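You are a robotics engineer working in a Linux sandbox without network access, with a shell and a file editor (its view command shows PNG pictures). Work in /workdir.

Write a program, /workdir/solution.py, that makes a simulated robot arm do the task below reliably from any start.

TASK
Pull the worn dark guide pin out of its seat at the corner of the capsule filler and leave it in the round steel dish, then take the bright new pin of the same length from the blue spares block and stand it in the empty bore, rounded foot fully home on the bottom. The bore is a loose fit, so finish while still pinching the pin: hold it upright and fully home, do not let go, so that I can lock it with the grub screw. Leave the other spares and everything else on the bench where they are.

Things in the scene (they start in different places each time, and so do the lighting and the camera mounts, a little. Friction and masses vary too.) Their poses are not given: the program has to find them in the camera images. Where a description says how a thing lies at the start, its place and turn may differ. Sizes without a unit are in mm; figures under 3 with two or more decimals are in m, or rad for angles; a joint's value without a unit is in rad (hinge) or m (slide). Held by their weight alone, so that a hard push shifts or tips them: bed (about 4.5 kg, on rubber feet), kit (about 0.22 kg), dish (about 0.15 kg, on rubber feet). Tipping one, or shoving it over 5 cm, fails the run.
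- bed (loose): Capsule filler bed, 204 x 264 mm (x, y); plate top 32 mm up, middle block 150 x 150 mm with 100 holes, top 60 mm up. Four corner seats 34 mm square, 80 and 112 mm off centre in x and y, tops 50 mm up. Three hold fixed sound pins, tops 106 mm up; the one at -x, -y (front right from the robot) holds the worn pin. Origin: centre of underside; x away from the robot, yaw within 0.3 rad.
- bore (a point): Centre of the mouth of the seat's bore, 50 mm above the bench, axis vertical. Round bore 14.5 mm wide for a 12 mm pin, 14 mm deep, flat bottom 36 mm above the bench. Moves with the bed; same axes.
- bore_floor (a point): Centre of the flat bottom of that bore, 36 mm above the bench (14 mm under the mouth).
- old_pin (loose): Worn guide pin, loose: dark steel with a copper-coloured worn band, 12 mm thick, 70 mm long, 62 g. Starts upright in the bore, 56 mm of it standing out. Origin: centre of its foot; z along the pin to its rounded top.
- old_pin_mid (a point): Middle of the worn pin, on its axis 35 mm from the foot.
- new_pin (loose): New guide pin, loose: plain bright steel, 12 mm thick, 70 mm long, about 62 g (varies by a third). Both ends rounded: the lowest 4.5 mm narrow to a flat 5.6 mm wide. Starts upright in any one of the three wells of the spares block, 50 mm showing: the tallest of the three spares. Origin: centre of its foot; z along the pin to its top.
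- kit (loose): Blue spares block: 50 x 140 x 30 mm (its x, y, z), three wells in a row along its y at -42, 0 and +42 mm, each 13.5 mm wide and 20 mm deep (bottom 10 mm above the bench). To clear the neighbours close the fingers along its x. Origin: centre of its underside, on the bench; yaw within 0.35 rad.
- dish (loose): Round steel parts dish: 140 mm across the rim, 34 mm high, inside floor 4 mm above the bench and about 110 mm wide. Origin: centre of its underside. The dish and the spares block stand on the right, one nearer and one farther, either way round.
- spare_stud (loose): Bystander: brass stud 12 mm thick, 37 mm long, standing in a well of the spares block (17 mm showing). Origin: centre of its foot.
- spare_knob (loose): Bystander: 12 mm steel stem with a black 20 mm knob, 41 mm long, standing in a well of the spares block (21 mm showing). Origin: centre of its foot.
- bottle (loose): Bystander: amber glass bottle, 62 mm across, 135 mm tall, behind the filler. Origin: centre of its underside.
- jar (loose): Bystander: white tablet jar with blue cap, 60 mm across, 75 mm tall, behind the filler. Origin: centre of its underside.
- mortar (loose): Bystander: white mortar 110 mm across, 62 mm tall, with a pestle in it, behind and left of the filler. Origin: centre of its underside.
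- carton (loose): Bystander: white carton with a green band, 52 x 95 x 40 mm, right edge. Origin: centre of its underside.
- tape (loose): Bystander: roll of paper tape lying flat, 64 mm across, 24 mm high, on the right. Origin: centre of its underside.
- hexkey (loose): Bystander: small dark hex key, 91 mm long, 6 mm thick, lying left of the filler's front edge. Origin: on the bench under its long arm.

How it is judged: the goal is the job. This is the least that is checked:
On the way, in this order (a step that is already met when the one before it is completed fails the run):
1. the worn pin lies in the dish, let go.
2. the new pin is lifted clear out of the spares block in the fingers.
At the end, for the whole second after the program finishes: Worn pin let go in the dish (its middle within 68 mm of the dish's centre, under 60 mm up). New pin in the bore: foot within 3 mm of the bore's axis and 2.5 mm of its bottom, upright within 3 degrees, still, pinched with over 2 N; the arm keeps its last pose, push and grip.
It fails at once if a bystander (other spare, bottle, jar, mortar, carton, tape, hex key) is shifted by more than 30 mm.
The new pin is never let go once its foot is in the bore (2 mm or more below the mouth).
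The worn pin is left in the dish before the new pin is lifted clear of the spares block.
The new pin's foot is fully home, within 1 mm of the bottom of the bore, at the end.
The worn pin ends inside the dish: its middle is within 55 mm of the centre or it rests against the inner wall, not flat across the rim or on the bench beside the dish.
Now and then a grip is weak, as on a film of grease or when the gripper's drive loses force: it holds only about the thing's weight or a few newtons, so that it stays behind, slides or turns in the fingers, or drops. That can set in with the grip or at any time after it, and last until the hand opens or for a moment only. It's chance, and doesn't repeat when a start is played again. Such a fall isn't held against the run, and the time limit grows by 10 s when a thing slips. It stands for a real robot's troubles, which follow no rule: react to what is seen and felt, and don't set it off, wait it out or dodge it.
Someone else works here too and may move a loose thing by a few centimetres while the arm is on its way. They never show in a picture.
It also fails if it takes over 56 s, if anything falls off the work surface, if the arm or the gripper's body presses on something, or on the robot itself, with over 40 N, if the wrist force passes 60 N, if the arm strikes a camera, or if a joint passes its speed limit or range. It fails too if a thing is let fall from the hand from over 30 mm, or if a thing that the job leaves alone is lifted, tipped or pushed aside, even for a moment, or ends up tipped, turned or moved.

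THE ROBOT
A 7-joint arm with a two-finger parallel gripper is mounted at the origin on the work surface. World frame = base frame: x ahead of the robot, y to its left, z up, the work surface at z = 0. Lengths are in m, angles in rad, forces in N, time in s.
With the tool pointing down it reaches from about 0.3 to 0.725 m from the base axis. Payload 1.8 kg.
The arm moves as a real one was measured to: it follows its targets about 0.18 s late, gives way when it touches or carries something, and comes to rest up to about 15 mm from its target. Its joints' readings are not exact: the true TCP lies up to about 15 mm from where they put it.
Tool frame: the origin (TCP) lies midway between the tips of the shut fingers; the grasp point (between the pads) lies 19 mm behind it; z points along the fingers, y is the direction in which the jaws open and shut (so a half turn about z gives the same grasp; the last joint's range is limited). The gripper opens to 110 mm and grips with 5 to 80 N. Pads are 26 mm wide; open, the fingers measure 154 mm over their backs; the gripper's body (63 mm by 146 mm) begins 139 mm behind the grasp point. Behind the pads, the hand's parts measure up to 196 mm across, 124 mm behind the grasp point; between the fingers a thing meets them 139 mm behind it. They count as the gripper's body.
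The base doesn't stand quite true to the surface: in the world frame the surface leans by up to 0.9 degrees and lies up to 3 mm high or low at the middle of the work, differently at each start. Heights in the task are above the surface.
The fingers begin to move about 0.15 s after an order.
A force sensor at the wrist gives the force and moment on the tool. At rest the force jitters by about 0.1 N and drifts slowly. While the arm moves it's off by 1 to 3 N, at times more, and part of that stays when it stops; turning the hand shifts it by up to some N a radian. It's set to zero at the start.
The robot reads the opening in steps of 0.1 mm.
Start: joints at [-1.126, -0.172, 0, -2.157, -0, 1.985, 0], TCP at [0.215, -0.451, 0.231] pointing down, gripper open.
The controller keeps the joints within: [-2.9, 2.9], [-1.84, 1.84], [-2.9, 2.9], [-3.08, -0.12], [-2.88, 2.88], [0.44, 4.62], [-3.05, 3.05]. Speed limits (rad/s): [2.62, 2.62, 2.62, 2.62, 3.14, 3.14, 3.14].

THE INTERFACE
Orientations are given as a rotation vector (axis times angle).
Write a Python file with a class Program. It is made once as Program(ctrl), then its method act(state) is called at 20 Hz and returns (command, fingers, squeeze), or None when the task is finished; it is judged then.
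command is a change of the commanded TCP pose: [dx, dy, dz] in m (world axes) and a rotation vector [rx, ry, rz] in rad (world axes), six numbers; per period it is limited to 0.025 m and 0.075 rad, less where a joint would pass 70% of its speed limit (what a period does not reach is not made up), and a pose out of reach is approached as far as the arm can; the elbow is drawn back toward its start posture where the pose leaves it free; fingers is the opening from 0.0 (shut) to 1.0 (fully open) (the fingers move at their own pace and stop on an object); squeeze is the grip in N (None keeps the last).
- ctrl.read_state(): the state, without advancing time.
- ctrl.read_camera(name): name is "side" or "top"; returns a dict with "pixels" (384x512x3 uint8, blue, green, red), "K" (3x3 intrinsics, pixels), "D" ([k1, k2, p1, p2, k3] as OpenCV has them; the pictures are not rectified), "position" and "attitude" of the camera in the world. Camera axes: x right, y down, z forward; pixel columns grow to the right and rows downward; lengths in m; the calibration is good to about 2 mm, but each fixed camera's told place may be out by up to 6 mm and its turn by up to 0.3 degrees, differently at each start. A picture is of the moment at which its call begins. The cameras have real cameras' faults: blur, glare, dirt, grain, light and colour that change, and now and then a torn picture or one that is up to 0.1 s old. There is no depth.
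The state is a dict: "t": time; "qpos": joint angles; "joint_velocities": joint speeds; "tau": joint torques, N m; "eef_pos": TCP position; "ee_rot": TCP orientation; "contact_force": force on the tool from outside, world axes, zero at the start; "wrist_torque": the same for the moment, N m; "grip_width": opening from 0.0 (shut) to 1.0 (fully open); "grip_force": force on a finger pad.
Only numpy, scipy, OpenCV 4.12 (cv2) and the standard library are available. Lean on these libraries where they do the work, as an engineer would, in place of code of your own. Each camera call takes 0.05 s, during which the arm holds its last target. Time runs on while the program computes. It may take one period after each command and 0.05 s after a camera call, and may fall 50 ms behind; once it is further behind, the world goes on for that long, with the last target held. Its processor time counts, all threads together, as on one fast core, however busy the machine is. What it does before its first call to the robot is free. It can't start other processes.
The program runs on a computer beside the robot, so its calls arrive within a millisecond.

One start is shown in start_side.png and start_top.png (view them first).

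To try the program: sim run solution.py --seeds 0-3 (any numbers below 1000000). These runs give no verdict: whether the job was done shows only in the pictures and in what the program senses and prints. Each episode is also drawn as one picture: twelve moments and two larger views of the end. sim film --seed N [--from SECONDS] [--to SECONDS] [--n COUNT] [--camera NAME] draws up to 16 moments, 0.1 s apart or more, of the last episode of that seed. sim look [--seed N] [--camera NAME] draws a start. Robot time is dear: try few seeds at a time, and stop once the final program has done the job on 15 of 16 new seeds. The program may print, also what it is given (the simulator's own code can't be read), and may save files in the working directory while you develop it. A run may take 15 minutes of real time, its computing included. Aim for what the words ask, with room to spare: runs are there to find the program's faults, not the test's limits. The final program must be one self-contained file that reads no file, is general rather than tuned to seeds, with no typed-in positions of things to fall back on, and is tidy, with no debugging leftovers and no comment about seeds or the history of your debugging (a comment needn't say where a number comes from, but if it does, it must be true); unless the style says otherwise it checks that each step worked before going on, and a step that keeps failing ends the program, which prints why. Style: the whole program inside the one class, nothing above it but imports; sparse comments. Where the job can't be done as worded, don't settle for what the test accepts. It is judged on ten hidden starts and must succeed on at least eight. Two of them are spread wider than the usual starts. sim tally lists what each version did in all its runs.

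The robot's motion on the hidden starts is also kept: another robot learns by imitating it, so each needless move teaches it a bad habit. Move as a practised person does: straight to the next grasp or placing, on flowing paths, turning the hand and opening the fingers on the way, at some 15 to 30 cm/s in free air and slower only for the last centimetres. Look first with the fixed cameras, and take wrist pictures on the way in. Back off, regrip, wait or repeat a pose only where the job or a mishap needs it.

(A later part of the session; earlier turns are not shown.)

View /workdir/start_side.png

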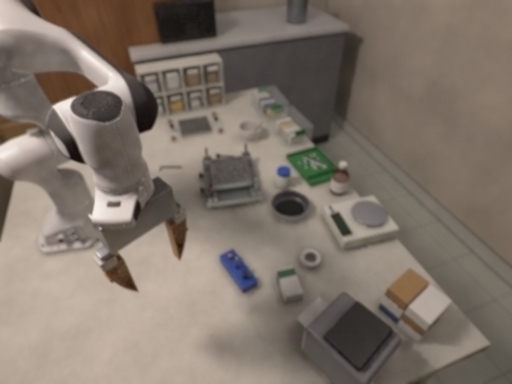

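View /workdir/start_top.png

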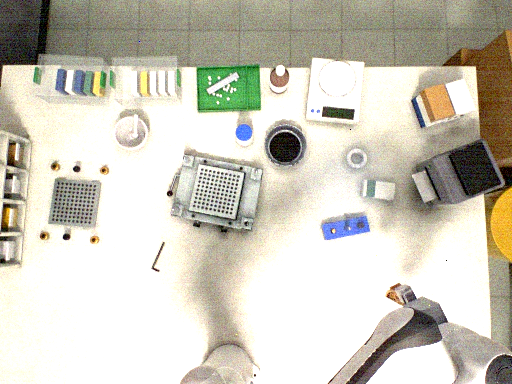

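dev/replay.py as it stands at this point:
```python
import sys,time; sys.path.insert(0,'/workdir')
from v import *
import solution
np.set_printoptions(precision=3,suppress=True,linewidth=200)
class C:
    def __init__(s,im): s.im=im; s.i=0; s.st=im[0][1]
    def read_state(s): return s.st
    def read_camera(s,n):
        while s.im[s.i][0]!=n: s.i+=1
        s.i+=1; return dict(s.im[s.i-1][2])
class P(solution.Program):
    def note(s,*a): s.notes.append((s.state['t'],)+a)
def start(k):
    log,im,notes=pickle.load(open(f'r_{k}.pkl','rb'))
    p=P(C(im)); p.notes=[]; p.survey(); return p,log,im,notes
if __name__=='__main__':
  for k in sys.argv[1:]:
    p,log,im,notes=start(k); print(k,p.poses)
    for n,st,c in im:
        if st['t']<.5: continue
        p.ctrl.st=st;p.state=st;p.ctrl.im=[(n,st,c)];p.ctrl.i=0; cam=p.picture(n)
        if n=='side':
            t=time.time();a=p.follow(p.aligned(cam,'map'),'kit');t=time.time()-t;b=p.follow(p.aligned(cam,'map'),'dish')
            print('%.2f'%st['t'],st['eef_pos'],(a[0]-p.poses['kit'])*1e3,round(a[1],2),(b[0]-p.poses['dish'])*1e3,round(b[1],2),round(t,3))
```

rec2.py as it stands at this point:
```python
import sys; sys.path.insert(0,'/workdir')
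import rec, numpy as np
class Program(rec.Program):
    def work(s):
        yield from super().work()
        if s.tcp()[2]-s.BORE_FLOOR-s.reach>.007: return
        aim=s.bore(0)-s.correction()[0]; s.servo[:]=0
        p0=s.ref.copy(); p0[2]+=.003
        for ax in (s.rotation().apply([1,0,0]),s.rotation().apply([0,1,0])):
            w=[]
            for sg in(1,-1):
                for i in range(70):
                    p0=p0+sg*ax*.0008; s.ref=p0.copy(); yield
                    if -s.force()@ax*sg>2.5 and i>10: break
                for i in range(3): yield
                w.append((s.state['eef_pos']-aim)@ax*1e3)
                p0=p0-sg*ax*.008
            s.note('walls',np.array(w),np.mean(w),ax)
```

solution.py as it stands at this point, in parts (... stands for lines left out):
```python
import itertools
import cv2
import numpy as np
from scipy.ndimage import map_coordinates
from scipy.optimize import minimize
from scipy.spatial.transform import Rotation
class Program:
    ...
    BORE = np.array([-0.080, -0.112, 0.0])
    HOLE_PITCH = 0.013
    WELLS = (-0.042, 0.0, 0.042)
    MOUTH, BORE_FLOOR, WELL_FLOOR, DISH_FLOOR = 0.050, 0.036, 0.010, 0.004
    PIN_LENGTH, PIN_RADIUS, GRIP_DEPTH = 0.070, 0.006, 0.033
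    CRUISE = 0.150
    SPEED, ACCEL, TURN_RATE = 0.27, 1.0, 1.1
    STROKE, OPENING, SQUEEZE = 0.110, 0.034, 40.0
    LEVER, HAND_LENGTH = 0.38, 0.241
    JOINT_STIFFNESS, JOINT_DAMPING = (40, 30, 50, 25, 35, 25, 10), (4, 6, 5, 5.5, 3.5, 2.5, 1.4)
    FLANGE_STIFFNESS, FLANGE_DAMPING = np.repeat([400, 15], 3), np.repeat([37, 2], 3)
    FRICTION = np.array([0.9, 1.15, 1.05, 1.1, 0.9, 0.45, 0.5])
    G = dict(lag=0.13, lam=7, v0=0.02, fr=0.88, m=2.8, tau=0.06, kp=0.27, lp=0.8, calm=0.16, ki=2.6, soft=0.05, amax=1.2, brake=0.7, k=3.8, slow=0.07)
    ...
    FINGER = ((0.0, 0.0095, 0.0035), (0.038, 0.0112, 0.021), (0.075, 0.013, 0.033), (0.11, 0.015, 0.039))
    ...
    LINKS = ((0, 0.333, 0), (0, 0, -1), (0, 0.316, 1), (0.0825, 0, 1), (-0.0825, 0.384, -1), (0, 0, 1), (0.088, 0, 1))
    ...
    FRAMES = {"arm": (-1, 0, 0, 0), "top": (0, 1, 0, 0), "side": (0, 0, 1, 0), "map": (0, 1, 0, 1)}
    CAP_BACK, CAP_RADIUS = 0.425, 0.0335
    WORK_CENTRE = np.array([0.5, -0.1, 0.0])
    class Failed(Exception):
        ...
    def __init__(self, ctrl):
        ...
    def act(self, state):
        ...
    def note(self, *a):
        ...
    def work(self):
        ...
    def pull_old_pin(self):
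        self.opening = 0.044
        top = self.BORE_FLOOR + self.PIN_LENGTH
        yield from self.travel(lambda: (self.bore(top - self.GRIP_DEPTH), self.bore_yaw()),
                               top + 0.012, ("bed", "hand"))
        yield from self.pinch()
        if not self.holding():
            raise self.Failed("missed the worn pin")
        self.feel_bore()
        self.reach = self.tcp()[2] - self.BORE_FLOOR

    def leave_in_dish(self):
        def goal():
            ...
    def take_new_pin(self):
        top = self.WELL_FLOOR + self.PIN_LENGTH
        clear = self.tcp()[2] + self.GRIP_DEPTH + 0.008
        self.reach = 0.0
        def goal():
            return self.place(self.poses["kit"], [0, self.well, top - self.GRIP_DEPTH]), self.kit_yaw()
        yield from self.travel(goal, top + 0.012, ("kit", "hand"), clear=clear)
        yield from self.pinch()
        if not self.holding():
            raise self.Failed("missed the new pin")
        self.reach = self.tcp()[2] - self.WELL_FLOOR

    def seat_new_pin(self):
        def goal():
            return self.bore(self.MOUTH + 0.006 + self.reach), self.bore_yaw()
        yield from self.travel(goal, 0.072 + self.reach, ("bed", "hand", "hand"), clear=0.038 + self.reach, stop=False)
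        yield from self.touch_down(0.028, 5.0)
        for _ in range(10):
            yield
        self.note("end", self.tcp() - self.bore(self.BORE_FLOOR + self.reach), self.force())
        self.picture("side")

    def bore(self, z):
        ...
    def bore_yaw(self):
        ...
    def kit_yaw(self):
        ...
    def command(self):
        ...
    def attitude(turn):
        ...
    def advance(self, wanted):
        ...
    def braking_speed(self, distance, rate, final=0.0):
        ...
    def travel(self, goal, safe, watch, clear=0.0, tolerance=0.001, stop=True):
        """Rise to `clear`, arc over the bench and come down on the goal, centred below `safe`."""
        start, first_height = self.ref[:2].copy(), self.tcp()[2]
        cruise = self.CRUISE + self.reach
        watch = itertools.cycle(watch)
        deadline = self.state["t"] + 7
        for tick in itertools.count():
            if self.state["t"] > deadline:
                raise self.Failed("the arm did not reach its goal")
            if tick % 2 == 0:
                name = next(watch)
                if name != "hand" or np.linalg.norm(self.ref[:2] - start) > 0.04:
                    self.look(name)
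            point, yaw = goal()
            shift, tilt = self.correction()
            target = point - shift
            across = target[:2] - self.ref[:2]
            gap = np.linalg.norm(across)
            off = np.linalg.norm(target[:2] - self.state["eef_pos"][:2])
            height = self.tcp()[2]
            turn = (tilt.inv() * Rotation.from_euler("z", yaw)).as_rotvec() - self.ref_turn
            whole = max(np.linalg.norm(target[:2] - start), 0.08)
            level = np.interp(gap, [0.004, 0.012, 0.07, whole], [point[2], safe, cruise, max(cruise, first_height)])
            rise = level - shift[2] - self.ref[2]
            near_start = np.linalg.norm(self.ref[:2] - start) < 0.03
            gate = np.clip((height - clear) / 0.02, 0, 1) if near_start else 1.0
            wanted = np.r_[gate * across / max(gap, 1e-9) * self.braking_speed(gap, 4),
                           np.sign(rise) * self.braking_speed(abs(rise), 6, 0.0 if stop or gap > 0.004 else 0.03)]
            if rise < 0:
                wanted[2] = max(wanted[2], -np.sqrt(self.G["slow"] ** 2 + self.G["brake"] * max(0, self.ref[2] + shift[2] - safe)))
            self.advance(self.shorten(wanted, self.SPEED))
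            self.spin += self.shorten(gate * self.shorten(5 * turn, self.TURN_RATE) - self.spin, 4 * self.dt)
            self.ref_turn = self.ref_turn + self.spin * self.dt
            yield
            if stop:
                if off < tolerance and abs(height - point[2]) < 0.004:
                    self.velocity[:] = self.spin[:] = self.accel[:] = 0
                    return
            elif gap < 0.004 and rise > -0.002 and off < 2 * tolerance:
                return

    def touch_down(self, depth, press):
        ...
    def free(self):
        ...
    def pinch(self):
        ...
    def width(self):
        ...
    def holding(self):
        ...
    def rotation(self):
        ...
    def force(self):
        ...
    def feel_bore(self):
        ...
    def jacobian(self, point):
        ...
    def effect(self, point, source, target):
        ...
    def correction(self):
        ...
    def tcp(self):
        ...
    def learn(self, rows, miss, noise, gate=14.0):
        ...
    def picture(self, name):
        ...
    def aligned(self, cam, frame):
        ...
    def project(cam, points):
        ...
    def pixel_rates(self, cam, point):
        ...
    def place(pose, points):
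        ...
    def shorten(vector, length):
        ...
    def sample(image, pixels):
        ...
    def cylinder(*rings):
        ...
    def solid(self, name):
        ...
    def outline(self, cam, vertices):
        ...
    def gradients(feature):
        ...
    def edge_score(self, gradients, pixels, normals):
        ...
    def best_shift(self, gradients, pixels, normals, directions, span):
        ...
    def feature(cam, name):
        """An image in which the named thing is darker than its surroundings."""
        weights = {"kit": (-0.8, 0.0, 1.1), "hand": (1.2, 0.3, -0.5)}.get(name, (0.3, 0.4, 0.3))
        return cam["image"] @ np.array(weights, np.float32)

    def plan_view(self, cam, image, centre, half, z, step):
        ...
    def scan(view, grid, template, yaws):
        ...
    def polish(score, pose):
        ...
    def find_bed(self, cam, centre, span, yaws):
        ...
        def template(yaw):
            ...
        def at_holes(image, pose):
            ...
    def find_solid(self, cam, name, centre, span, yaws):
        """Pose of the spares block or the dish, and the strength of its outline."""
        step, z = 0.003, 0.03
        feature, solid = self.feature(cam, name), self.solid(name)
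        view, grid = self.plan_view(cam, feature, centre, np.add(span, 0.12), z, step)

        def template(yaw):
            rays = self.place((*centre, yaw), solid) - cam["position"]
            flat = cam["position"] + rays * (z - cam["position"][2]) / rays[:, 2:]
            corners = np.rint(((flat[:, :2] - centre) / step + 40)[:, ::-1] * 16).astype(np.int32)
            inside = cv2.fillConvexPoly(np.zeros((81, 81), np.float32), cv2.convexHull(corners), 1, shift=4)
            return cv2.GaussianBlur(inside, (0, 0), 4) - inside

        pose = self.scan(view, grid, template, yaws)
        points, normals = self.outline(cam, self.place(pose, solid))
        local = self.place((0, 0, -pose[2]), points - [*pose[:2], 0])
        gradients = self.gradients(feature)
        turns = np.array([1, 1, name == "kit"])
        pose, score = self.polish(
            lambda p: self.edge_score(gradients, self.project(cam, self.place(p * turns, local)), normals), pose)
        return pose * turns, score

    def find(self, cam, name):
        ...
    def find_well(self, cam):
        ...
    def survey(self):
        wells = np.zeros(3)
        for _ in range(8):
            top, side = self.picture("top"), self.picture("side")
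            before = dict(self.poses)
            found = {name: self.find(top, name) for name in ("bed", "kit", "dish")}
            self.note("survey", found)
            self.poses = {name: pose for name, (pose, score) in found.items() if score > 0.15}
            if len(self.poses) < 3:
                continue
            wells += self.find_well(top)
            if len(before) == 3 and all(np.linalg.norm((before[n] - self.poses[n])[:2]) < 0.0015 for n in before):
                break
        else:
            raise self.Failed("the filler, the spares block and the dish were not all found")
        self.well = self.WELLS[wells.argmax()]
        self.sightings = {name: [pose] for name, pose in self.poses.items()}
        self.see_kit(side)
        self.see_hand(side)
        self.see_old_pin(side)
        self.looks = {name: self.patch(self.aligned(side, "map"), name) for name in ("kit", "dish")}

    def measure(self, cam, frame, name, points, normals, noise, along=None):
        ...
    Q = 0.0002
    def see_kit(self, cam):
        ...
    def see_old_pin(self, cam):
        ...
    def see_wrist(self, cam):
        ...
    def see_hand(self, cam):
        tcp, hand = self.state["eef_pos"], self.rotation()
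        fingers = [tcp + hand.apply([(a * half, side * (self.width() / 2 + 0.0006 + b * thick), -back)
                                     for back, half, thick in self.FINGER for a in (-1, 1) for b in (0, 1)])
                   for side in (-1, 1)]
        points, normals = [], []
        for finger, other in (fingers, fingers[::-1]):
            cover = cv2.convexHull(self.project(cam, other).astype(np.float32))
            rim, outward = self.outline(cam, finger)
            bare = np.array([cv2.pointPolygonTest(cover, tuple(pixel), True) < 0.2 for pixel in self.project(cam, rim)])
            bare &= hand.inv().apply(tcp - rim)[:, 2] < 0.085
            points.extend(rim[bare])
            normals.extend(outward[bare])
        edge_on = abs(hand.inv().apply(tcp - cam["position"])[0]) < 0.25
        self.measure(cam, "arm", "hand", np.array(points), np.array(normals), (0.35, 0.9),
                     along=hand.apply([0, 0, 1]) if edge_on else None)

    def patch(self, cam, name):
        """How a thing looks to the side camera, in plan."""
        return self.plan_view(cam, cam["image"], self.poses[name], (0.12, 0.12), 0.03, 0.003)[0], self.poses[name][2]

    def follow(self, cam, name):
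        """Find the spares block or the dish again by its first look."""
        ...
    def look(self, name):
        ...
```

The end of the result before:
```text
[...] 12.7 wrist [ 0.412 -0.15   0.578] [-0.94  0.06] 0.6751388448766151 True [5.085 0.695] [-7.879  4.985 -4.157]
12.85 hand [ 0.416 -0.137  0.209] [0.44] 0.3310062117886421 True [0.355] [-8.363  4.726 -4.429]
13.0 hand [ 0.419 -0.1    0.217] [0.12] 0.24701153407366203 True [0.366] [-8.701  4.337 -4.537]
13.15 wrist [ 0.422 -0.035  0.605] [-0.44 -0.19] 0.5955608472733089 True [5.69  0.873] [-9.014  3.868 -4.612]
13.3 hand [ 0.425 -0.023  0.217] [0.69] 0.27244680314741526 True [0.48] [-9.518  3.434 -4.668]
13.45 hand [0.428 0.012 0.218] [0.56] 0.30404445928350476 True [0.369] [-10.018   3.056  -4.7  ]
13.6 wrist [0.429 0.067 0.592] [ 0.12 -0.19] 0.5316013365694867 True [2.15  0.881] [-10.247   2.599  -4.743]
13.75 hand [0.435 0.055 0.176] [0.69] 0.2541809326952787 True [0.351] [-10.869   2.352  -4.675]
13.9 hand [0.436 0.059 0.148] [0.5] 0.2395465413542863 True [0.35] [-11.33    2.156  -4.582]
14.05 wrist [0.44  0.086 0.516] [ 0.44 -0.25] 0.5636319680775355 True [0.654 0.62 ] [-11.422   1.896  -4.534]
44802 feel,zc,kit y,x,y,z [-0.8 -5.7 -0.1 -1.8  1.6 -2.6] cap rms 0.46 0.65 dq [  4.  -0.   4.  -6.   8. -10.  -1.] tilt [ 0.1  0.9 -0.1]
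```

```bash
cd /workdir/dev; cat > hv.py <<'E'
from replay import *
O=[]
class Q(P):
    def measure(s,cam,frame,name,points,normals,noise,along=None):
        if name=='hand' and along is not None and s.state['eef_pos'][2]<.13:
            view=s.aligned(cam,frame); uv=s.project(view,points); r=[]
            for w in ((1.2,.3,-.5),(1.5,0,-1.5),(1.5,.5,-1.7)):
                sh,sc=s.best_shift(s.gradients(cam['image']@np.array(w,np.float32)),uv,normals,np.array([[1.,0]]),3); r.append(sh[0])
            x,y=(uv.mean(0)-[20,32]).astype(int); a=cam['image'][y:y+56,x:x+40]
            o=cv2.resize(np.clip(a*200,0,255).astype(np.uint8),None,fx=4,fy=4,interpolation=cv2.INTER_CUBIC)
            d=cv2.resize(np.clip(np.dstack([a[...,2]-a[...,0]]*3)*500+80,0,255).astype(np.uint8),None,fx=4,fy=4,interpolation=cv2.INTER_CUBIC)
            for q in uv+[r[1],0]:
                for z in(o,d):cv2.circle(z,tuple(((q-[x,y]+.5)*4).astype(int)),0,(0,255,0),-1)
            cv2.putText(o,' '.join('%.1f'%v for v in r),(2,12),0,.45,(0,0,255)); O[-1].append(np.hstack([o,d]))
        return super().measure(cam,frame,name,points,normals,noise,along)
import replay,est
replay.P=Q
for k in ('0','21220','64172','44802'):
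    O.append([]); est.ev(k)
cv2.imwrite('S.png',np.vstack([np.hstack([o[i] for i in np.linspace(0,len(o)-1,10).astype(int)[j:j+5]]) for o in O[1:] for j in(0,5)]))
E
python3 hv.py
```

View /workdir/dev/S.png

```text
0 feel,zc,kit y,x,y,z [-2.4 -1.   5.8  nan  nan 14.1] cap rms 0.3 0.848 dq [ 1. -1.  7. -7.  5. -2.  0.] tilt [0.3 1.1 0.2]
21220 feel,zc,kit y,x,y,z [ 1.  -2.8 -2.9 -0.1  0.8 -0.4] cap rms 0.19 0.86 dq [  4.   2.   4.  -3.   9. -12.   1.] tilt [ 0.3  0.5 -0.1]
64172 feel,zc,kit y,x,y,z [ 2.9 -3.1 -1.4  2.8  0.3 -4.9] cap rms 0.17 0.792 dq [  1.  -0.   3.  -9.   5. -10.   0.] tilt [-0.1  0.8  0. ]
44802 feel,zc,kit y,x,y,z [-0.5 -5.8 -0.  -1.7  1.6 -2.5] cap rms 0.45 0.786 dq [  4.  -1.   3.  -7.   9. -10.  -1.] tilt [ 0.1  0.9 -0.1]
```

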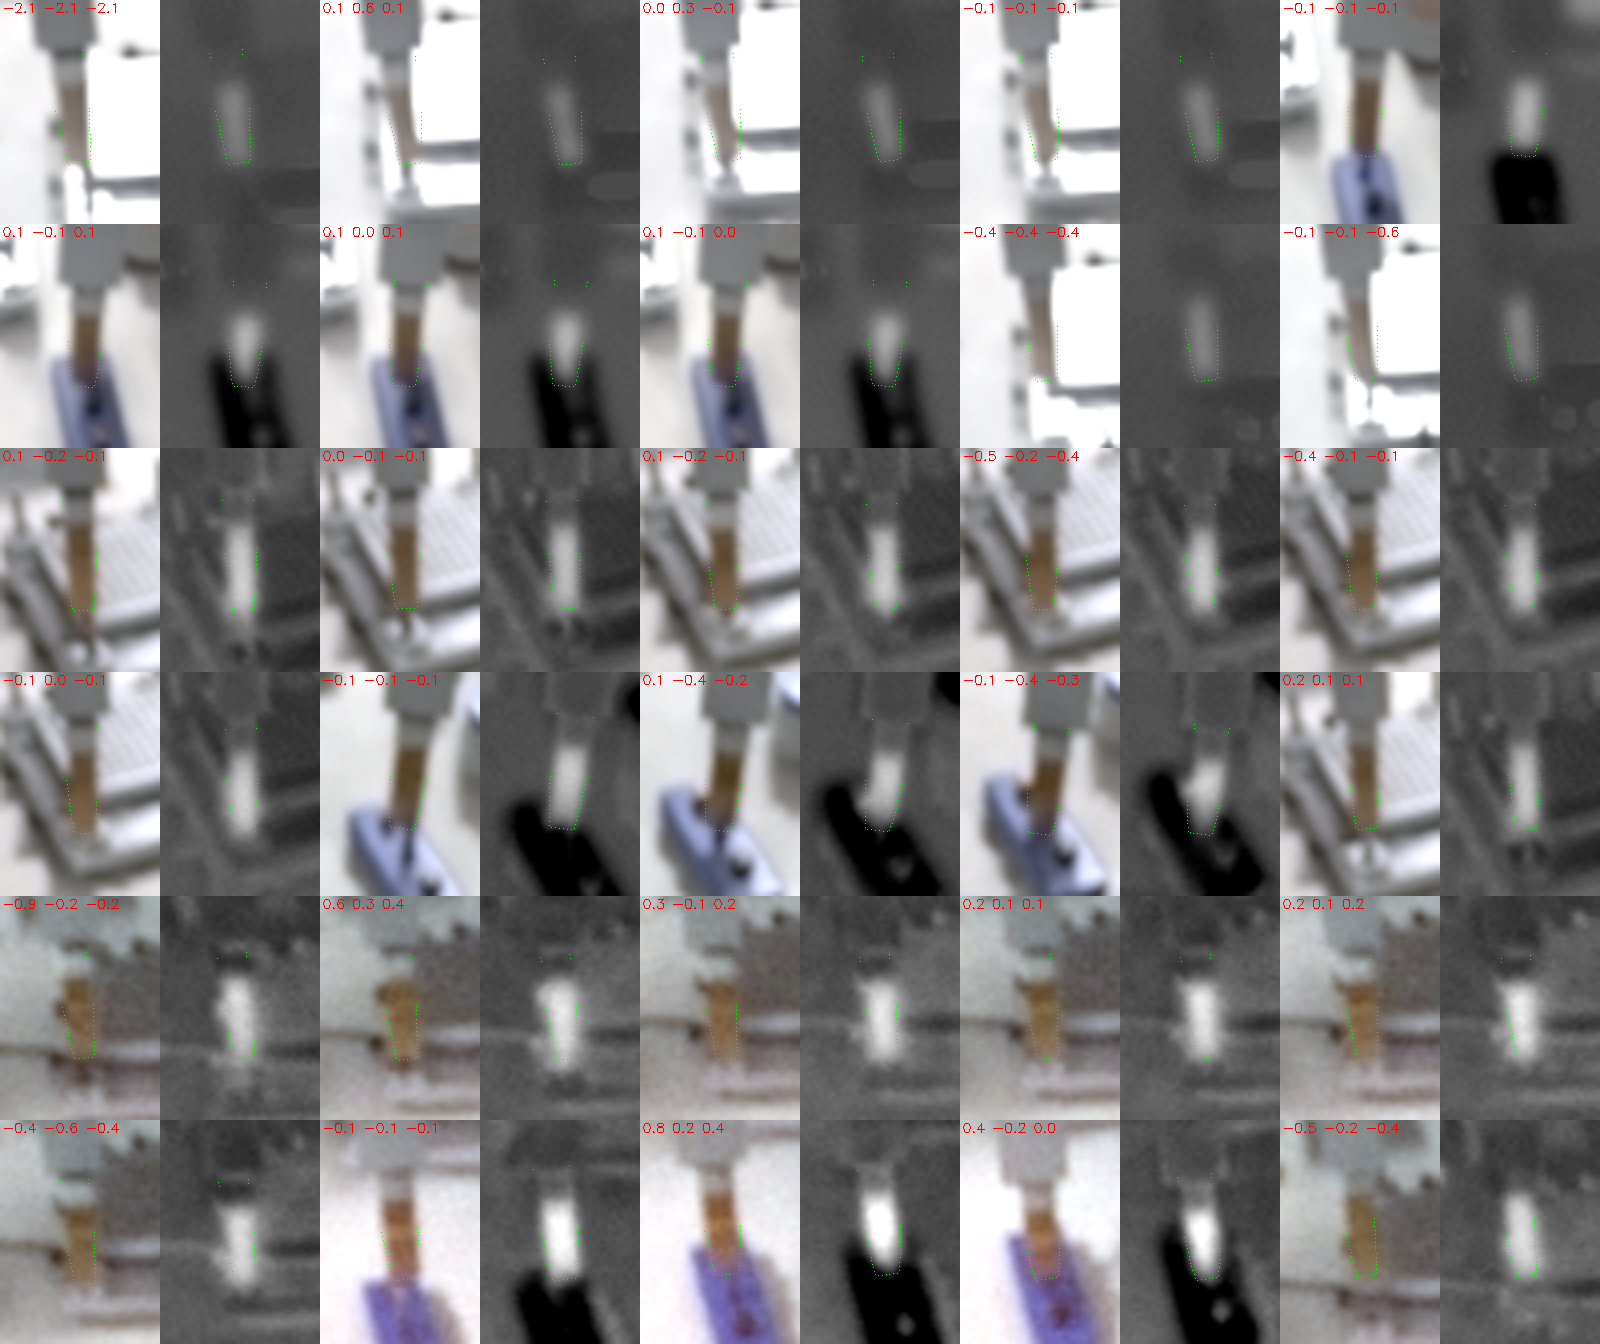

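```bash
cd /workdir; python3 - <<'E'
s=open('solution.py').read()
s=s.replace('"hand": (1.2, 0.3, -0.5)','"hand": (1.5, 0.25, -1.6)').replace('[:, 2] < 0.085','[:, 2] < 0.095')
a=s.index('    def patch(self')
s=s[:a]+'''    def patch(self, cam, name, half):
        """A thing's surroundings as the side camera sees them, in plan."""
        return self.plan_view(self.aligned(cam, "map"), self.feature(cam, name), self.poses[name], (half, half), 0.03, 0.003)

    def follow(self, cam, name):
        """Look for the spares block or the dish by its first appearance; None if it cannot be made out."""
        first, first_yaw = self.looks[name]
        pose = self.poses[name]
        view, grid = self.patch(cam, name, 0.165)
        margin = [1.5, 1.2, 1] if name == "kit" else 1.08

        def turned(yaw):
            corners = self.place((0, 0, yaw), self.solid(name) * margin)[:, 1::-1] / 0.003 + 30
            mask = cv2.fillConvexPoly(np.zeros((61, 61), np.uint8), cv2.convexHull(np.rint(corners).astype(np.int32)), 1)
            image = cv2.warpAffine(first, cv2.getRotationMatrix2D((30, 30), np.degrees(yaw - first_yaw), 1), (61, 61))
            image = (image - image[mask > 0].mean()) * mask
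            return image / np.linalg.norm(image), mask > 0

        def likeness(at):
            image, mask = turned(at[2])
            row, col = np.rint((at[:2] - grid[0, 0, :2]) / 0.003).astype(int)
            return np.corrcoef(image[mask], view[row - 30:row + 31, col - 30:col + 31][mask])[0, 1]

        found = self.scan(view, grid, lambda yaw: turned(yaw)[0], pose[2] + np.arange(-4, 5) * 0.08 if name == "kit" else [0.0])
        there, here = likeness(found), likeness(pose)
        self.note("look", name, (found - pose) * 1e3, there, here)
        if there < 0.8 or 1 - here < 2 * (1 - there) or np.linalg.norm((found - pose)[:2]) < 0.008:
            return pose
        return self.fit_outline(self.aligned(cam, "map"), name, found)[0] if name == "kit" else found

    def look(self, name):
        cam = self.picture("top" if name in ("bed", "wrist") else "side")
        if name == "hand":
            return self.see_hand(cam)
        if name in ("bed", "wrist"):
            self.see_wrist(cam)
        if name == "wrist":
            return
        if name == "bed":
            pose, score = self.find(cam, name)
            self.note("look", name, (pose - self.poses[name]) * 1e3, score)
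            if score < 0.45:
                return
        else:
            pose = self.follow(cam, name)
        apart = lambda a, b: np.linalg.norm((a - b) * [1, 1, 0.1])
        if apart(pose, self.poses[name]) > 0.003 and apart(pose, self.sightings[name]) < 0.005:
            self.note("moved", name, pose - self.poses[name])
            self.poses[name] = pose
        self.sightings[name] = pose
'''
s=s.replace('self.sightings = {name: [pose] for name, pose in self.poses.items()}','self.sightings = dict(self.poses)')
s=s.replace('{name: self.patch(self.aligned(side, "map"), name) for name','{name: (self.patch(side, name, 0.09)[0], self.poses[name][2]) for name')
s=s.replace('''        pose = self.scan(view, grid, template, yaws)
        points, normals = self.outline(cam, self.place(pose, solid))
''','''        return self.fit_outline(cam, name, self.scan(view, grid, template, yaws))

    def fit_outline(self, cam, name, pose):
        points, normals = self.outline(cam, self.place(pose, self.solid(name)))
''').replace('gradients = self.gradients(feature)\n','gradients = self.gradients(self.feature(cam, name))\n')
s=s.replace('("kit", "hand"), clear=clear','("kit", "hand", "wrist"), clear=clear').replace('("bed", "hand", "hand")','("bed", "hand")')
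s=s.replace('''        self.reach = self.tcp()[2] - self.WELL_FLOOR
''','''        self.reach = self.tcp()[2] - self.WELL_FLOOR
        self.aside = self.rotation().inv().apply(goal()[0] - self.tcp())[0]
        self.note("aside", self.rotation().inv().apply(goal()[0] - self.tcp()))
''').replace('return self.bore(self.MOUTH + 0.006 + self.reach), ','return self.bore(self.MOUTH + 0.006 + self.reach) - self.rotation().apply([self.aside, 0, 0]), ')
s=s.replace('off < tolerance and','off < 1.5 * tolerance and')
open('solution.py','w').write(s)
E
cat > rec3.py <<'E'
import sys; sys.path.insert(0,'/workdir')
import rec2, numpy as np
class Program(rec2.Program):
    def pull_old_pin(s):
        s.opening=0
        at=lambda y,z: s.place(s.poses['bed'],[0,y,z])
        yield from s.travel(lambda:(at(-.068,.07),s.poses['bed'][2]),.118,('bed','hand'))
        yield from s.touch_down(.02,2.)
        s.note('ztouch',s.tcp()[2]); s.free()
        for z in (.056,.048,.040):
            yield from s.travel(lambda:(at(-.11,.075),s.poses['bed'][2]),.075,('wrist',),clear=.045)
            yield from s.travel(lambda:(at(-.11,z),s.poses['bed'][2]),z,('wrist',),clear=0) if False else s.down(z)
            s.zero=0;s.zero=s.force(); d=at(1,0)-at(0,0)
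            for i in range(60):
                s.advance(d*.02); yield
                if s.force()@d<-1:break
            s.note('side',s.tcp()[2],(s.tcp()-at(-.075,0))@d*1e3,s.width()); s.velocity[:]=0; s.free()
            for i in range(8): s.advance(-d*.04); yield
            s.velocity[:]=0
        yield from s.travel(lambda:(at(-.11,.13),s.poses['bed'][2]),.13,('wrist',),clear=.045)
        yield from super().pull_old_pin()
    def down(s,z):
        for i in range(20):
            s.advance(np.array([0,0,5*(z-s.ref[2]-s.correction()[0][2])]));yield
        s.velocity[:]=0
    CRUISE=.15
E
sim run rec3.py --seeds 5-5;  sim run rec2.py --seeds 6-9
```

```text
seed 5: ran (34.38 s, 0.38 s of it while the program computed)
  peaks (forces smoothed over 0.04 s; joint_speed as a share of its limit): {'wrist_N': 12.98, 'joint_speed': 0.46}
  printed:
    rec 25712
    0.00 kit [ 0.653 -0.261  0.015] [ 0.19 -0.06] 0.2836 True [0.25 0.5 ] [-0.297  0.067 -0.005]
    0.88 wrist [ 0.263 -0.377  0.651] [-0.5  -1.87] 0.5076 True [6.06  2.341] [ 0.65   9.069 -0.077]
    1.18 wrist [ 0.291 -0.314  0.643] [ 0.94 -0.25] 0.5381 True [6.044 2.929] [-0.808  9.963 -0.89 ]
    1.48 wrist [ 0.325 -0.245  0.632] [ 0.56 -0.38] 0.5447 True [7.119 3.649] [-1.812  9.769 -1.168]
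    1.77 wrist [ 0.369 -0.157  0.618] [ 1.5  -0.06] 0.5918 True [6.869 2.947] [-2.878  9.481 -1.627]
    2.08 wrist [ 0.399 -0.086  0.606] [1.63 0.06] 0.6363 True [4.664 2.652] [-4.703  9.017 -2.777]
    2.38 wrist [ 0.439 -0.021  0.593] [1.5  0.37] 0.5704 True [4.76 2.86] [-5.505  7.949 -2.91 ]
    2.67 wrist [0.478 0.049 0.581] [1.63 0.75] 0.4928 True [4.075 2.185] [-6.532  6.925 -3.121]
    2.98 wrist [0.499 0.085 0.554] [1.69 0.81] 0.5183 True [0.751 0.747] [-8.487  4.813 -3.747]
    3.27 wrist [0.505 0.092 0.529] [0.56 0.37] 0.5617 True [0.608 0.6  ] [-9.809  4.508 -4.324]
    3.58 wrist [0.504 0.095 0.509] [0.19 0.13] 0.6971 True [0.606 0.65 ] [-10.112   4.154  -4.323]
    3.88 wrist [0.503 0.095 0.496] [ 0.31 -0.12] 0.6104 True [0.601 0.601] [-10.209   3.835  -4.192]
    4.12 td [0.502 0.098 0.067] [0.417 0.064 0.   ]
    4.62 ztouch 0.0600
    4.62 wrist [0.503 0.095 0.489] [ 0.13 -0.19] 0.5984 True [0.611 0.6  ] [-10.167   3.643  -4.058]
    4.78 wrist [0.503 0.095 0.489] [ 0.06 -0.06] 0.6317 True [0.601 0.601] [-10.156   3.597  -4.052]
    4.92 wrist [0.502 0.087 0.499] [ 0.06 -0.06] 0.6144 True [1.595 0.642] [-10.076   3.821  -4.095]
    5.08 wrist [0.501 0.069 0.515] [ 0.06 -0.06] 0.6031 True [2.08 0.6 ] [-9.928  4.306 -4.136]
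    5.22 wrist [0.498 0.057 0.516] [ 0.06 -0.12] 0.6429 True [1.122 0.85 ] [-9.879  4.469 -4.123]
    5.38 wrist [0.495 0.054 0.509] [ 0.06 -0.12] 0.6403 True [0.748 0.631] [-9.912  4.416 -4.069]
    8.18 side 0.0566 -3.5239 0.0004
    8.57 wrist [0.503 0.073 0.485] [ 0.12 -0.13] 0.6319 True [1.032 0.601] [-10.088   3.894  -3.893]
    8.72 wrist [0.502 0.068 0.485] [ 0.13 -0.13] 0.6218 True [0.716 0.607] [-10.067   3.914  -3.82 ]
    8.88 wrist [0.501 0.064 0.495] [ 0.06 -0.12] 0.6394 True [0.612 0.605] [-9.994  4.02  -3.84 ]
    9.03 wrist [0.499 0.06  0.505] [-0.06 -0.06] 0.7375 True [0.75  0.603] [-9.917  4.206 -3.9  ]
    9.18 wrist [0.498 0.056 0.508] [-0.06  0.06] 0.6959 True [0.715 0.6  ] [-9.887  4.32  -3.941]
    11.68 side 0.0477 -9.0651 0.0004
    12.07 wrist [0.502 0.068 0.476] [ 0.19 -0.13] 0.5676 True [0.938 0.6  ] [-10.081   3.789  -3.728]
    12.22 wrist [0.501 0.063 0.476] [ 0.12 -0.13] 0.6323 True [0.697 0.606] [-10.061   3.817  -3.665]
    12.38 wrist [0.499 0.062 0.486] [ 0.   -0.12] 0.6150 True [0.703 0.615] [-9.993  3.907 -3.72 ]
    12.53 wrist [0.497 0.062 0.5  ] [0. 0.] 0.6373 True [0.617 0.611] [-9.921  4.022 -3.793]
    12.68 wrist [0.496 0.058 0.507] [0. 0.] 0.6557 True [0.912 0.602] [-9.872  4.144 -3.836]
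    14.97 side 0.0400 -13.1424 0.0004
    15.38 wrist [0.5   0.065 0.468] [-0.06 -0.12] 0.6360 True [1.109 0.6  ] [-10.072   3.707  -3.593]
    15.53 wrist [0.5   0.059 0.468] [ 0.12 -0.25] 0.6108 True [0.809 0.603] [-10.028   3.778  -3.512]
    15.68 wrist [0.499 0.057 0.482] [ 0.   -0.06] 0.6448 True [0.852 0.664] [-9.948  3.897 -3.602]
    15.82 wrist [0.499 0.058 0.515] [0.   0.06] 0.6506 True [1.144 0.691] [-9.779  4.19  -3.765]
    15.97 wrist [0.497 0.058 0.546] [0. 0.] 0.5564 True [0.827 0.608] [-9.599  4.45  -3.928]
    16.12 wrist [0.495 0.056 0.561] [-0.06  0.06] 0.5658 True [0.611 0.601] [-9.509  4.598 -3.969]
    16.27 wrist [0.495 0.054 0.562] [-0.06  0.12] 0.5753 True [0.695 0.613] [-9.503  4.656 -3.908]
    16.52 wrist [0.492 0.053 0.56 ] [-0.12  0.  ] 0.5617 True [0.741 2.229] [-9.528  4.672 -3.866]
    16.82 wrist [0.44  0.06  0.565] [-0.12 -0.06] 0.5710 True [0.657 3.296] [-9.544  4.288 -3.964]
    17.12 wrist [0.418 0.059 0.543] [-0.12 -0.25] 0.6412 True [0.746 0.697] [-9.652  3.953 -4.019]
    17.43 wrist [0.418 0.06  0.517] [-0.06 -0.38] 0.6352 True [0.653 0.617] [-9.354  3.629 -3.57 ]
    17.73 wrist [0.419 0.061 0.499] [-0.06 -0.25] 0.6844 True [0.6   0.612] [-9.155  3.397 -3.248]
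    18.38 pinch [0. 0. 0.] [-0.073  0.054  0.282] 0.0086
    18.38 feel -0.0009 -0.0001
    20.88 td [ 0.451 -0.194  0.045] [0.417 0.064 0.   ]
    21.82 wrist [ 0.454 -0.199  0.467] [-0.75 -0.25] 0.7523 True [0.922 0.816] [-7.298  8.831 -3.48 ]
    22.23 wrist [ 0.453 -0.201  0.559] [-0.75 -0.06] 0.6939 True [1.433 1.853] [-6.525  9.657 -4.472]
    22.68 wrist [ 0.545 -0.25   0.585] [-0.56  0.25] 0.6052 True [2.46  5.177] [-5.684 10.148 -4.717]
    23.12 wrist [ 0.629 -0.295  0.553] [-0.37  1.12] 0.6514 True [0.613 0.952] [-5.592 10.099 -5.463]
    23.57 wrist [ 0.642 -0.304  0.504] [-0.13  0.5 ] 0.7440 True [0.658 0.618] [-6.766 10.145 -6.74 ]
    24.52 pinch [-0.     0.001 -0.003] [-0.131 -0.262  0.731] 0.0084
    24.52 aside [ 0.001  0.001 -0.003]
    24.52 wrist [ 0.644 -0.306  0.475] [0.   0.25] 0.7542 True [0.604 0.602] [-7.288 10.192 -7.071]
    24.77 wrist [ 0.644 -0.306  0.482] [-0.19  0.31] 0.7426 True [0.751 1.18 ] [-7.249 10.186 -7.182]
    25.02 wrist [ 0.644 -0.304  0.544] [-0.19  0.5 ] 0.6433 True [1.464 1.679] [-6.608 10.151 -7.383]
    25.32 wrist [ 0.628 -0.276  0.603] [0.06 0.31] 0.6348 True [2.396 1.367] [-6.306  9.978 -7.407]
    25.62 wrist [ 0.596 -0.225  0.612] [ 0.63 -0.38] 0.5585 True [4.393 2.669] [-6.789  9.743 -7.16 ]
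    25.93 wrist [ 0.553 -0.152  0.616] [ 0.37 -0.31] 0.6455 True [5.976 3.544] [-7.444  9.095 -6.977]
    26.23 wrist [ 0.501 -0.062  0.617] [ 0.25 -0.25] 0.6294 True [6.001 4.102] [-8.1    7.929 -6.861]
    26.52 wrist [0.451 0.006 0.616] [-0.37  0.37] 0.6083 True [4.712 3.453] [-8.411  6.748 -6.753]
    26.82 wrist [0.419 0.05  0.587] [-0.38  0.19] 0.6162 True [1.212 1.726] [-8.851  5.661 -6.595]
    27.12 wrist [0.415 0.058 0.536] [ 0.   -0.19] 0.6424 True [0.858 0.698] [-9.477  5.03  -6.288]
    27.38 td [0.416 0.064 0.085] [0.417 0.064 0.   ]
    28.52 end [0.001 0.002 0.005] [-1.642 -0.229  5.745]
    31.12 walls [ 3.423 -1.654] 0.8846 [ 0.99  -0.139  0.028]
    32.83 walls [ 0.485 -3.005] -1.2601 [-0.139 -0.99  -0.007]
seed 5 drawn, picture: /workdir/pics/film_18_5.png
1 run
seed 6: ran (19.66 s, 0.06 s of it while the program computed)
  peaks (forces smoothed over 0.04 s; joint_speed as a share of its limit): {'wrist_N': 7.89, 'joint_speed': 0.39}
  printed:
    rec 09302
    0.00 kit [ 0.593 -0.305  0.015] [ 0.12 -2.63] 0.2990 True [0.25 0.5 ] [-1.337 -3.407 -0.377]
    0.81 wrist [ 0.275 -0.385  0.65 ] [-1.75 -2.69] 0.6518 True [5.336 3.491] [-0.526  1.403  0.72 ]
    1.11 wrist [ 0.313 -0.329  0.641] [-0.94 -0.75] 0.7029 True [5.361 4.008] [-1.81   2.877 -0.237]
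    1.41 wrist [ 0.365 -0.258  0.627] [-1.69 -1.06] 0.7299 True [6.811 4.679] [-2.987  3.186 -0.568]
    1.71 wrist [ 0.411 -0.187  0.615] [ 0.25 -0.25] 0.7964 True [4.671 3.572] [-4.308  3.334 -1.132]
    2.01 wrist [ 0.46  -0.131  0.6  ] [ 0.25 -0.06] 0.7649 True [4.237 3.791] [-5.322  3.336 -1.315]
    2.31 wrist [ 0.512 -0.067  0.588] [0.5  0.25] 0.7667 True [4.286 3.402] [-6.511  3.348 -1.582]
    2.61 wrist [ 0.554 -0.014  0.57 ] [0.69 0.62] 0.7822 True [2.277 1.985] [-7.915  3.452 -1.982]
    2.91 wrist [0.569 0.003 0.542] [0.75 0.38] 0.8799 True [0.604 0.628] [-9.654  3.014 -2.493]
    3.21 wrist [0.574 0.006 0.523] [0.25 0.  ] 0.8863 True [0.6  0.61] [-9.812  2.812 -2.449]
    3.51 wrist [0.573 0.007 0.502] [ 0.13 -0.06] 0.9004 True [0.614 0.637] [-9.92   2.664 -2.424]
    3.81 wrist [0.572 0.008 0.498] [0.19 0.  ] 0.8925 True [0.6 0.6] [-10.139   2.648  -2.616]
    4.46 pinch [-0.001 -0.001 -0.001] [ 0.009 -0.127  0.606] 0.0087
    4.46 feel -0.0008 0.0003
    6.96 td [ 0.436 -0.206  0.043] [0.566 0.009 0.   ]
    7.71 wrist [ 0.442 -0.208  0.471] [-0.25 -0.69] 0.8905 True [0.933 0.803] [-7.415  4.695 -3.056]
    8.11 wrist [ 0.443 -0.21   0.561] [-0.19 -0.37] 0.8819 True [1.337 1.63 ] [-7.162  5.128 -3.775]
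    8.56 wrist [ 0.537 -0.247  0.582] [-0.12  0.  ] 0.8400 True [1.779 4.707] [-6.542  6.149 -3.727]
    9.01 wrist [ 0.582 -0.266  0.516] [ 0.   -0.06] 0.9326 True [0.698 0.6  ] [-6.366  6.337 -3.333]
    9.46 wrist [ 0.585 -0.267  0.49 ] [ 0.   -0.06] 0.9430 True [0.671 0.627] [-6.241  6.243 -3.049]
    10.21 pinch [-0.     0.    -0.002] [-0.001  0.207  0.966] 0.0069
    10.21 aside [-0.    -0.001 -0.004]
    10.21 wrist [ 0.586 -0.267  0.471] [ 0.06 -0.06] 0.9264 True [0.6 0.6] [-6.261  6.197 -2.93 ]
    10.46 wrist [ 0.586 -0.268  0.477] [0.06 0.  ] 0.9272 True [0.956 0.829] [-6.24   6.212 -2.938]
    10.71 wrist [ 0.585 -0.269  0.539] [-0.13  0.  ] 0.8280 True [1.16  1.059] [-6.053  6.396 -3.105]
    11.01 wrist [ 0.582 -0.232  0.599] [0.13 0.13] 0.8208 True [4.389 0.647] [-6.433  6.287 -3.295]
    11.31 wrist [ 0.58  -0.149  0.61 ] [0.5  0.19] 0.7538 True [6.333 0.63 ] [-7.651  5.629 -3.589]
    11.61 wrist [ 0.575 -0.067  0.61 ] [0.37 0.13] 0.7391 True [5.517 0.715] [-8.738  4.813 -3.902]
    11.91 wrist [ 0.569 -0.01   0.587] [0.   0.19] 0.8317 True [2.006 0.987] [-9.385  3.96  -4.136]
    12.21 wrist [0.57  0.001 0.534] [ 0.12 -0.06] 0.8755 True [0.666 0.623] [-9.631  3.503 -4.038]
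    12.46 td [0.567 0.01  0.085] [0.566 0.009 0.   ]
    13.81 end [ 0.003 -0.    -0.001] [-1.594  0.491  8.571]
    16.76 walls [5.435 0.075] 2.7549 [ 0.96  -0.279  0.019]
    18.36 walls [ 2.496 -0.602] 0.9469 [-0.279 -0.96  -0.001]
seed 7: ran (19.97 s, 0.07 s of it while the program computed)
  peaks (forces smoothed over 0.04 s; joint_speed as a share of its limit): {'wrist_N': 7.3, 'joint_speed': 0.25}
  printed:
    rec 72894
    0.00 kit [ 0.368 -0.301  0.024] [-1.44 -0.81] 0.2837 True [0.25 0.5 ] [ 1.642 -1.804 -0.473]
    0.75 wrist [ 0.273 -0.384  0.649] [-0.13 -0.94] 0.6078 True [5.822 3.665] [2.193 4.161 2.527]
    1.05 wrist [ 0.309 -0.327  0.637] [1.13 0.69] 0.6759 True [5.649 4.021] [0.901 6.08  1.353]
    1.42 wrist [ 0.359 -0.256  0.62 ] [1.44 0.94] 0.7161 True [5.607 3.781] [-0.487  6.309  0.632]
    1.72 wrist [ 0.404 -0.184  0.606] [1.69 1.06] 0.7381 True [5.168 3.601] [-1.678  6.181  0.155]
    2.02 wrist [ 0.452 -0.127  0.589] [2.12 1.5 ] 0.7433 True [4.049 3.58 ] [-2.848  5.888 -0.201]
    2.32 wrist [ 0.496 -0.071  0.57 ] [2.06 1.69] 0.7062 True [2.864 2.148] [-4.507  5.703 -0.772]
    2.62 wrist [ 0.512 -0.05   0.543] [1.81 1.31] 0.7455 True [0.634 0.652] [-7.035  3.799 -1.129]
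    2.92 wrist [ 0.516 -0.048  0.524] [0.5  0.25] 0.8367 True [0.617 0.612] [-7.798  3.528 -1.362]
    3.22 wrist [ 0.516 -0.045  0.502] [0.25 0.06] 0.8491 True [0.605 0.632] [-8.281  3.296 -1.457]
    3.52 wrist [ 0.516 -0.046  0.496] [0.13 0.06] 0.8275 True [0.6 0.6] [-8.479  3.266 -1.544]
    3.82 wrist [ 0.516 -0.045  0.498] [0.19 0.  ] 0.8451 True [0.601 0.6  ] [-8.573  3.25  -1.646]
    4.57 pinch [-0.    -0.001 -0.   ] [0.093 0.154 2.39 ] 0.0086
    4.57 feel -0.0002 -0.0004
    6.62 td [ 0.529 -0.181  0.046] [ 0.513 -0.043  0.   ]
    7.57 wrist [ 0.531 -0.184  0.466] [-0.12 -0.13] 0.8393 True [0.777 1.093] [-6.916  5.181 -0.992]
    7.97 wrist [ 0.527 -0.185  0.556] [-0.44  0.  ] 0.7732 True [1.857 1.148] [-6.052  5.943 -1.512]
    8.42 wrist [ 0.449 -0.264  0.578] [-0.19  0.06] 0.7784 True [4.154 4.601] [-4.505  6.53  -1.074]
    8.87 wrist [ 0.373 -0.328  0.56 ] [-0.44 -0.19] 0.7906 True [0.848 2.195] [-3.354  6.952 -0.856]
    9.32 wrist [ 0.366 -0.337  0.502] [-0.25 -0.5 ] 0.7994 True [0.668 0.603] [-3.459  6.685 -0.209]
    9.77 wrist [ 0.362 -0.339  0.474] [-0.19 -0.38] 0.8151 True [0.875 0.671] [-3.508  6.537  0.085]
    10.37 pinch [-0.001 -0.    -0.002] [-0.158 -0.126  0.882] 0.0066
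    10.37 aside [ 0.001 -0.001 -0.004]
    10.37 wrist [ 0.363 -0.339  0.468] [-0.06 -0.44] 0.8251 True [0.6 0.6] [-3.499  6.612  0.071]
    10.62 wrist [ 0.362 -0.34   0.474] [ 0.   -0.31] 0.7926 True [1.307 0.602] [-3.379  6.702  0.026]
    10.87 wrist [ 0.361 -0.341  0.535] [0.06 0.  ] 0.7977 True [1.846 0.711] [-2.707  7.061 -0.313]
    11.17 wrist [ 0.376 -0.304  0.596] [-0.63 -0.19] 0.7623 True [4.314 2.759] [-2.825  7.116 -0.836]
    11.47 wrist [ 0.416 -0.231  0.608] [-0.25 -0.06] 0.7714 True [5.741 3.14 ] [-4.24   6.594 -1.474]
    11.77 wrist [ 0.448 -0.16   0.607] [-0.19  0.12] 0.7611 True [5.272 2.368] [-5.556  5.894 -1.997]
    12.07 wrist [ 0.482 -0.093  0.609] [0.25 0.25] 0.7437 True [4.453 2.627] [-6.552  5.271 -2.485]
    12.37 wrist [ 0.507 -0.056  0.568] [0.31 0.25] 0.7868 True [0.886 0.749] [-7.494  4.52  -2.557]
    12.67 wrist [ 0.514 -0.05   0.522] [0.38 0.06] 0.8515 True [0.602 0.62 ] [-8.136  3.945 -2.44 ]
    12.82 td [ 0.512 -0.043  0.085] [ 0.513 -0.043  0.   ]
    14.02 end [ 0.001 -0.001  0.002] [-1.376  0.326  8.043]
    16.97 walls [ 4.014 -1.697] 1.1580 [ 0.963 -0.27   0.023]
    18.67 walls [ 2.14 -1.91] 0.1149 [-0.27  -0.963 -0.004]
seed 8: ran (19.61 s, 0.16 s of it while the program computed)
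  peaks (forces smoothed over 0.04 s; joint_speed as a share of its limit): {'wrist_N': 7.98, 'joint_speed': 0.32}; upsets: ['dish was moved 16 mm at 6.0 s']
  printed:
    rec 34328
    0.00 kit [ 0.601 -0.252  0.015] [0.06 1.12] 0.3552 True [0.25 0.5 ] [0.453 1.51  0.09 ]
    0.85 wrist [ 0.275 -0.384  0.649] [5.38 1.19] 0.5731 True [5.273 3.438] [2.593 3.248 0.68 ]
    1.15 wrist [ 0.311 -0.329  0.636] [5.25 3.19] 0.6550 True [5.238 3.892] [1.438 4.347 0.395]
    1.45 wrist [ 0.359 -0.262  0.618] [ 0.   -0.31] 0.6417 True [6.713 4.636] [ 0.635  4.55  -0.032]
    1.75 wrist [ 0.409 -0.186  0.601] [ 0.25 -0.06] 0.6990 True [4.971 3.649] [-0.286  4.54  -0.452]
    2.05 wrist [ 0.456 -0.131  0.582] [0.81 0.25] 0.7527 True [3.716 3.389] [-1.5    4.367 -1.045]
    2.35 wrist [ 0.489 -0.091  0.557] [0.81 0.25] 0.8027 True [1.669 1.214] [-3.6    4.351 -2.247]
    2.65 wrist [ 0.495 -0.083  0.534] [0.63 0.13] 0.7913 True [0.602 0.615] [-5.159  3.996 -2.945]
    2.95 wrist [ 0.498 -0.082  0.514] [ 0.31 -0.12] 0.8416 True [0.642 0.61 ] [-5.772  3.91  -3.273]
    3.25 wrist [ 0.497 -0.08   0.498] [ 0.19 -0.12] 0.8235 True [0.6  0.61] [-5.85   3.631 -3.1  ]
    3.55 wrist [ 0.497 -0.08   0.498] [ 0.19 -0.12] 0.8242 True [0.6   0.601] [-5.791  3.488 -3.013]
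    3.85 wrist [ 0.497 -0.08   0.499] [ 0.13 -0.12] 0.8462 True [0.6 0.6] [-5.784  3.43  -3.01 ]
    4.50 pinch [-0. -0. -0.] [0.018 0.086 0.89 ] 0.0085
    4.50 feel 0.0000 -0.0002
    6.30 moved dish [0.003 0.012 0.   ]
    7.00 td [ 0.37  -0.306  0.049] [ 0.497 -0.08   0.   ]
    7.80 wrist [ 0.371 -0.307  0.473] [ 0.25 -0.19] 0.8599 True [1.488 0.612] [-3.657  6.042 -2.579]
    8.20 wrist [ 0.372 -0.305  0.562] [0.   0.75] 0.7749 True [0.6   1.738] [-2.899  6.206 -2.798]
    8.65 wrist [ 0.469 -0.265  0.581] [-0.19 -0.38] 0.7810 True [2.201 5.658] [-3.543  5.702 -3.062]
    9.10 wrist [ 0.575 -0.222  0.571] [0.   0.13] 0.7951 True [1.944 3.076] [-4.176  5.208 -3.33 ]
    9.55 wrist [ 0.605 -0.212  0.511] [0.31 0.19] 0.8779 True [0.663 0.602] [-4.722  4.861 -3.354]
    10.00 wrist [ 0.607 -0.21   0.483] [ 0.25 -0.12] 0.8637 True [0.72  0.632] [-4.832  4.719 -3.177]
    10.65 pinch [-0.    -0.    -0.002] [0.081 0.076 1.322] 0.0086
    10.65 aside [-0.     0.001 -0.003]
    10.65 wrist [ 0.608 -0.21   0.472] [ 0.12 -0.13] 0.8763 True [0.602 0.6  ] [-4.862  4.682 -3.047]
    10.90 wrist [ 0.608 -0.21   0.479] [0.19 0.06] 0.8763 True [0.81  0.943] [-4.838  4.661 -3.068]
    11.15 wrist [ 0.608 -0.21   0.54 ] [0.13 0.19] 0.8553 True [1.072 1.122] [-4.468  4.835 -3.199]
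    11.45 wrist [ 0.586 -0.182  0.6  ] [ 0.12 -0.06] 0.7944 True [3.496 2.162] [-4.306  4.803 -3.224]
    11.75 wrist [ 0.538 -0.119  0.612] [-0.06 -0.25] 0.8014 True [4.608 3.743] [-4.681  4.343 -3.132]
    12.05 wrist [ 0.5   -0.083  0.572] [-0.06 -0.12] 0.7446 True [0.967 1.739] [-5.201  3.729 -3.063]
    12.35 wrist [ 0.496 -0.084  0.525] [ 0.06 -0.06] 0.8497 True [0.601 0.603] [-5.613  3.484 -2.98 ]
    12.50 td [ 0.498 -0.081  0.086] [ 0.497 -0.08   0.   ]
    13.80 end [ 0.002 -0.001  0.   ] [-1.819  0.283  8.712]
    16.60 walls [4.803 0.24 ] 2.5214 [ 0.976 -0.216  0.024]
    18.15 walls [ 1.844 -1.155] 0.3446 [-0.216 -0.976  0.001]
seed 9: ran (20.95 s)
  peaks (forces smoothed over 0.04 s; joint_speed as a share of its limit): {'wrist_N': 16.53, 'joint_speed': 0.22}; upsets: ['dish was moved 22 mm at 6.1 s']
  printed:
    rec 97434
    0.00 kit [ 0.533 -0.195  0.024] [-3.75  0.63] 0.2646 True [0.25 0.5 ] [ 6.015 -1.223 -0.16 ]
    0.75 wrist [ 0.275 -0.385  0.65 ] [-1.94 -1.69] 0.5279 True [5.382 3.196] [10.409  4.841  1.572]
    1.05 wrist [ 0.313 -0.33   0.639] [-0.75 -0.69] 0.5844 True [5.441 3.72 ] [8.992 6.784 0.521]
    1.35 wrist [ 0.366 -0.259  0.624] [-0.06 -0.63] 0.6163 True [6.889 4.228] [8.032 7.193 0.248]
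    1.65 wrist [ 0.413 -0.188  0.61 ] [ 0.   -0.62] 0.6478 True [4.77  3.295] [ 6.86   7.408 -0.211]
    1.95 wrist [ 0.463 -0.132  0.595] [ 0.19 -0.25] 0.6317 True [4.315 3.49 ] [ 5.815  7.462 -0.386]
    2.25 wrist [ 0.514 -0.069  0.581] [ 0.56 -0.25] 0.5924 True [3.98  2.822] [ 4.565  7.468 -0.822]
    2.55 wrist [ 0.542 -0.033  0.554] [0.5  0.06] 0.6532 True [1.119 0.939] [ 2.825  7.458 -1.544]
    2.85 wrist [ 0.55  -0.027  0.533] [ 0.25 -0.13] 0.6987 True [0.604 0.603] [ 1.585  7.74  -2.364]
    3.15 wrist [ 0.551 -0.024  0.513] [0.06 0.  ] 0.7176 True [0.602 0.654] [ 1.205  7.759 -2.611]
    3.45 wrist [ 0.55  -0.024  0.498] [0.12 0.  ] 0.7398 True [0.6   0.603] [ 1.06   7.642 -2.606]
    4.25 pinch [-0.    -0.001 -0.001] [0.148 0.119 0.973] 0.0086
    4.25 feel 0.0002 -0.0004
    6.65 moved dish [-0.021 -0.009  0.   ]
    7.65 td [ 0.362 -0.38   0.039] [ 0.555 -0.02   0.   ]
    9.00 wrist [ 0.355 -0.387  0.455] [-0.63 -0.06] 0.7542 True [1.536 0.632] [ 5.74  10.72  -3.287]
    9.40 wrist [ 0.355 -0.382  0.56 ] [-0.87  0.  ] 0.7153 True [0.627 1.16 ] [ 5.932 11.18  -4.923]
    9.85 wrist [ 0.432 -0.306  0.579] [-0.38 -0.25] 0.6804 True [4.249 3.952] [ 4.625 10.56  -4.761]
    10.30 wrist [ 0.5   -0.24   0.558] [-0.19 -0.19] 0.6979 True [2.391 1.535] [ 3.449 10.067 -4.504]
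    10.75 wrist [ 0.514 -0.234  0.503] [ 0.   -0.06] 0.7844 True [0.658 0.61 ] [ 2.993 10.089 -4.255]
    11.20 wrist [ 0.515 -0.231  0.477] [ 0.   -0.06] 0.7762 True [0.601 0.603] [ 2.802 10.074 -4.141]
    11.80 pinch [-0.     0.    -0.001] [0.062 0.151 0.827] 0.0066
    11.80 aside [ 0.001  0.001 -0.004]
    11.80 wrist [ 0.516 -0.231  0.472] [ 0.   -0.13] 0.7749 True [0.6 0.6] [ 2.8   10.094 -4.092]
    12.05 wrist [ 0.516 -0.23   0.478] [ 0.   -0.06] 0.7599 True [0.787 0.781] [ 2.833 10.086 -4.126]
    12.30 wrist [ 0.516 -0.23   0.539] [0. 0.] 0.6994 True [0.972 0.901] [ 3.218 10.036 -4.404]
    12.60 wrist [ 0.519 -0.191  0.599] [0. 0.] 0.6866 True [4.603 1.237] [ 3.199  9.6   -4.547]
    12.90 wrist [ 0.534 -0.109  0.61 ] [ 0.13 -0.13] 0.6117 True [5.878 0.946] [ 2.447  8.731 -4.476]
    13.20 wrist [ 0.541 -0.045  0.598] [ 0.12 -0.12] 0.6748 True [2.761 0.693] [ 1.702  8.031 -4.36 ]
    13.50 wrist [ 0.546 -0.029  0.543] [0.06 0.  ] 0.7339 True [0.605 0.627] [ 1.053  7.768 -4.157]
    13.80 td [ 0.555 -0.019  0.084] [ 0.555 -0.02   0.   ]
    15.15 end [ 0.002  0.001 -0.002] [-1.319  0.446  9.266]
    18.00 walls [ 4.123 -1.529] 1.2968 [ 0.965 -0.263  0.024]
    19.65 walls [ 1.453 -2.226] -0.3864 [-0.263 -0.965  0.004]
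seed 6 drawn, picture: /workdir/pics/film_22_6.png
seed 7 drawn, picture: /workdir/pics/film_22_7.png
seed 8 drawn, picture: /workdir/pics/film_22_8.png
seed 9 drawn, picture: /workdir/pics/film_22_9.png
4 run
```

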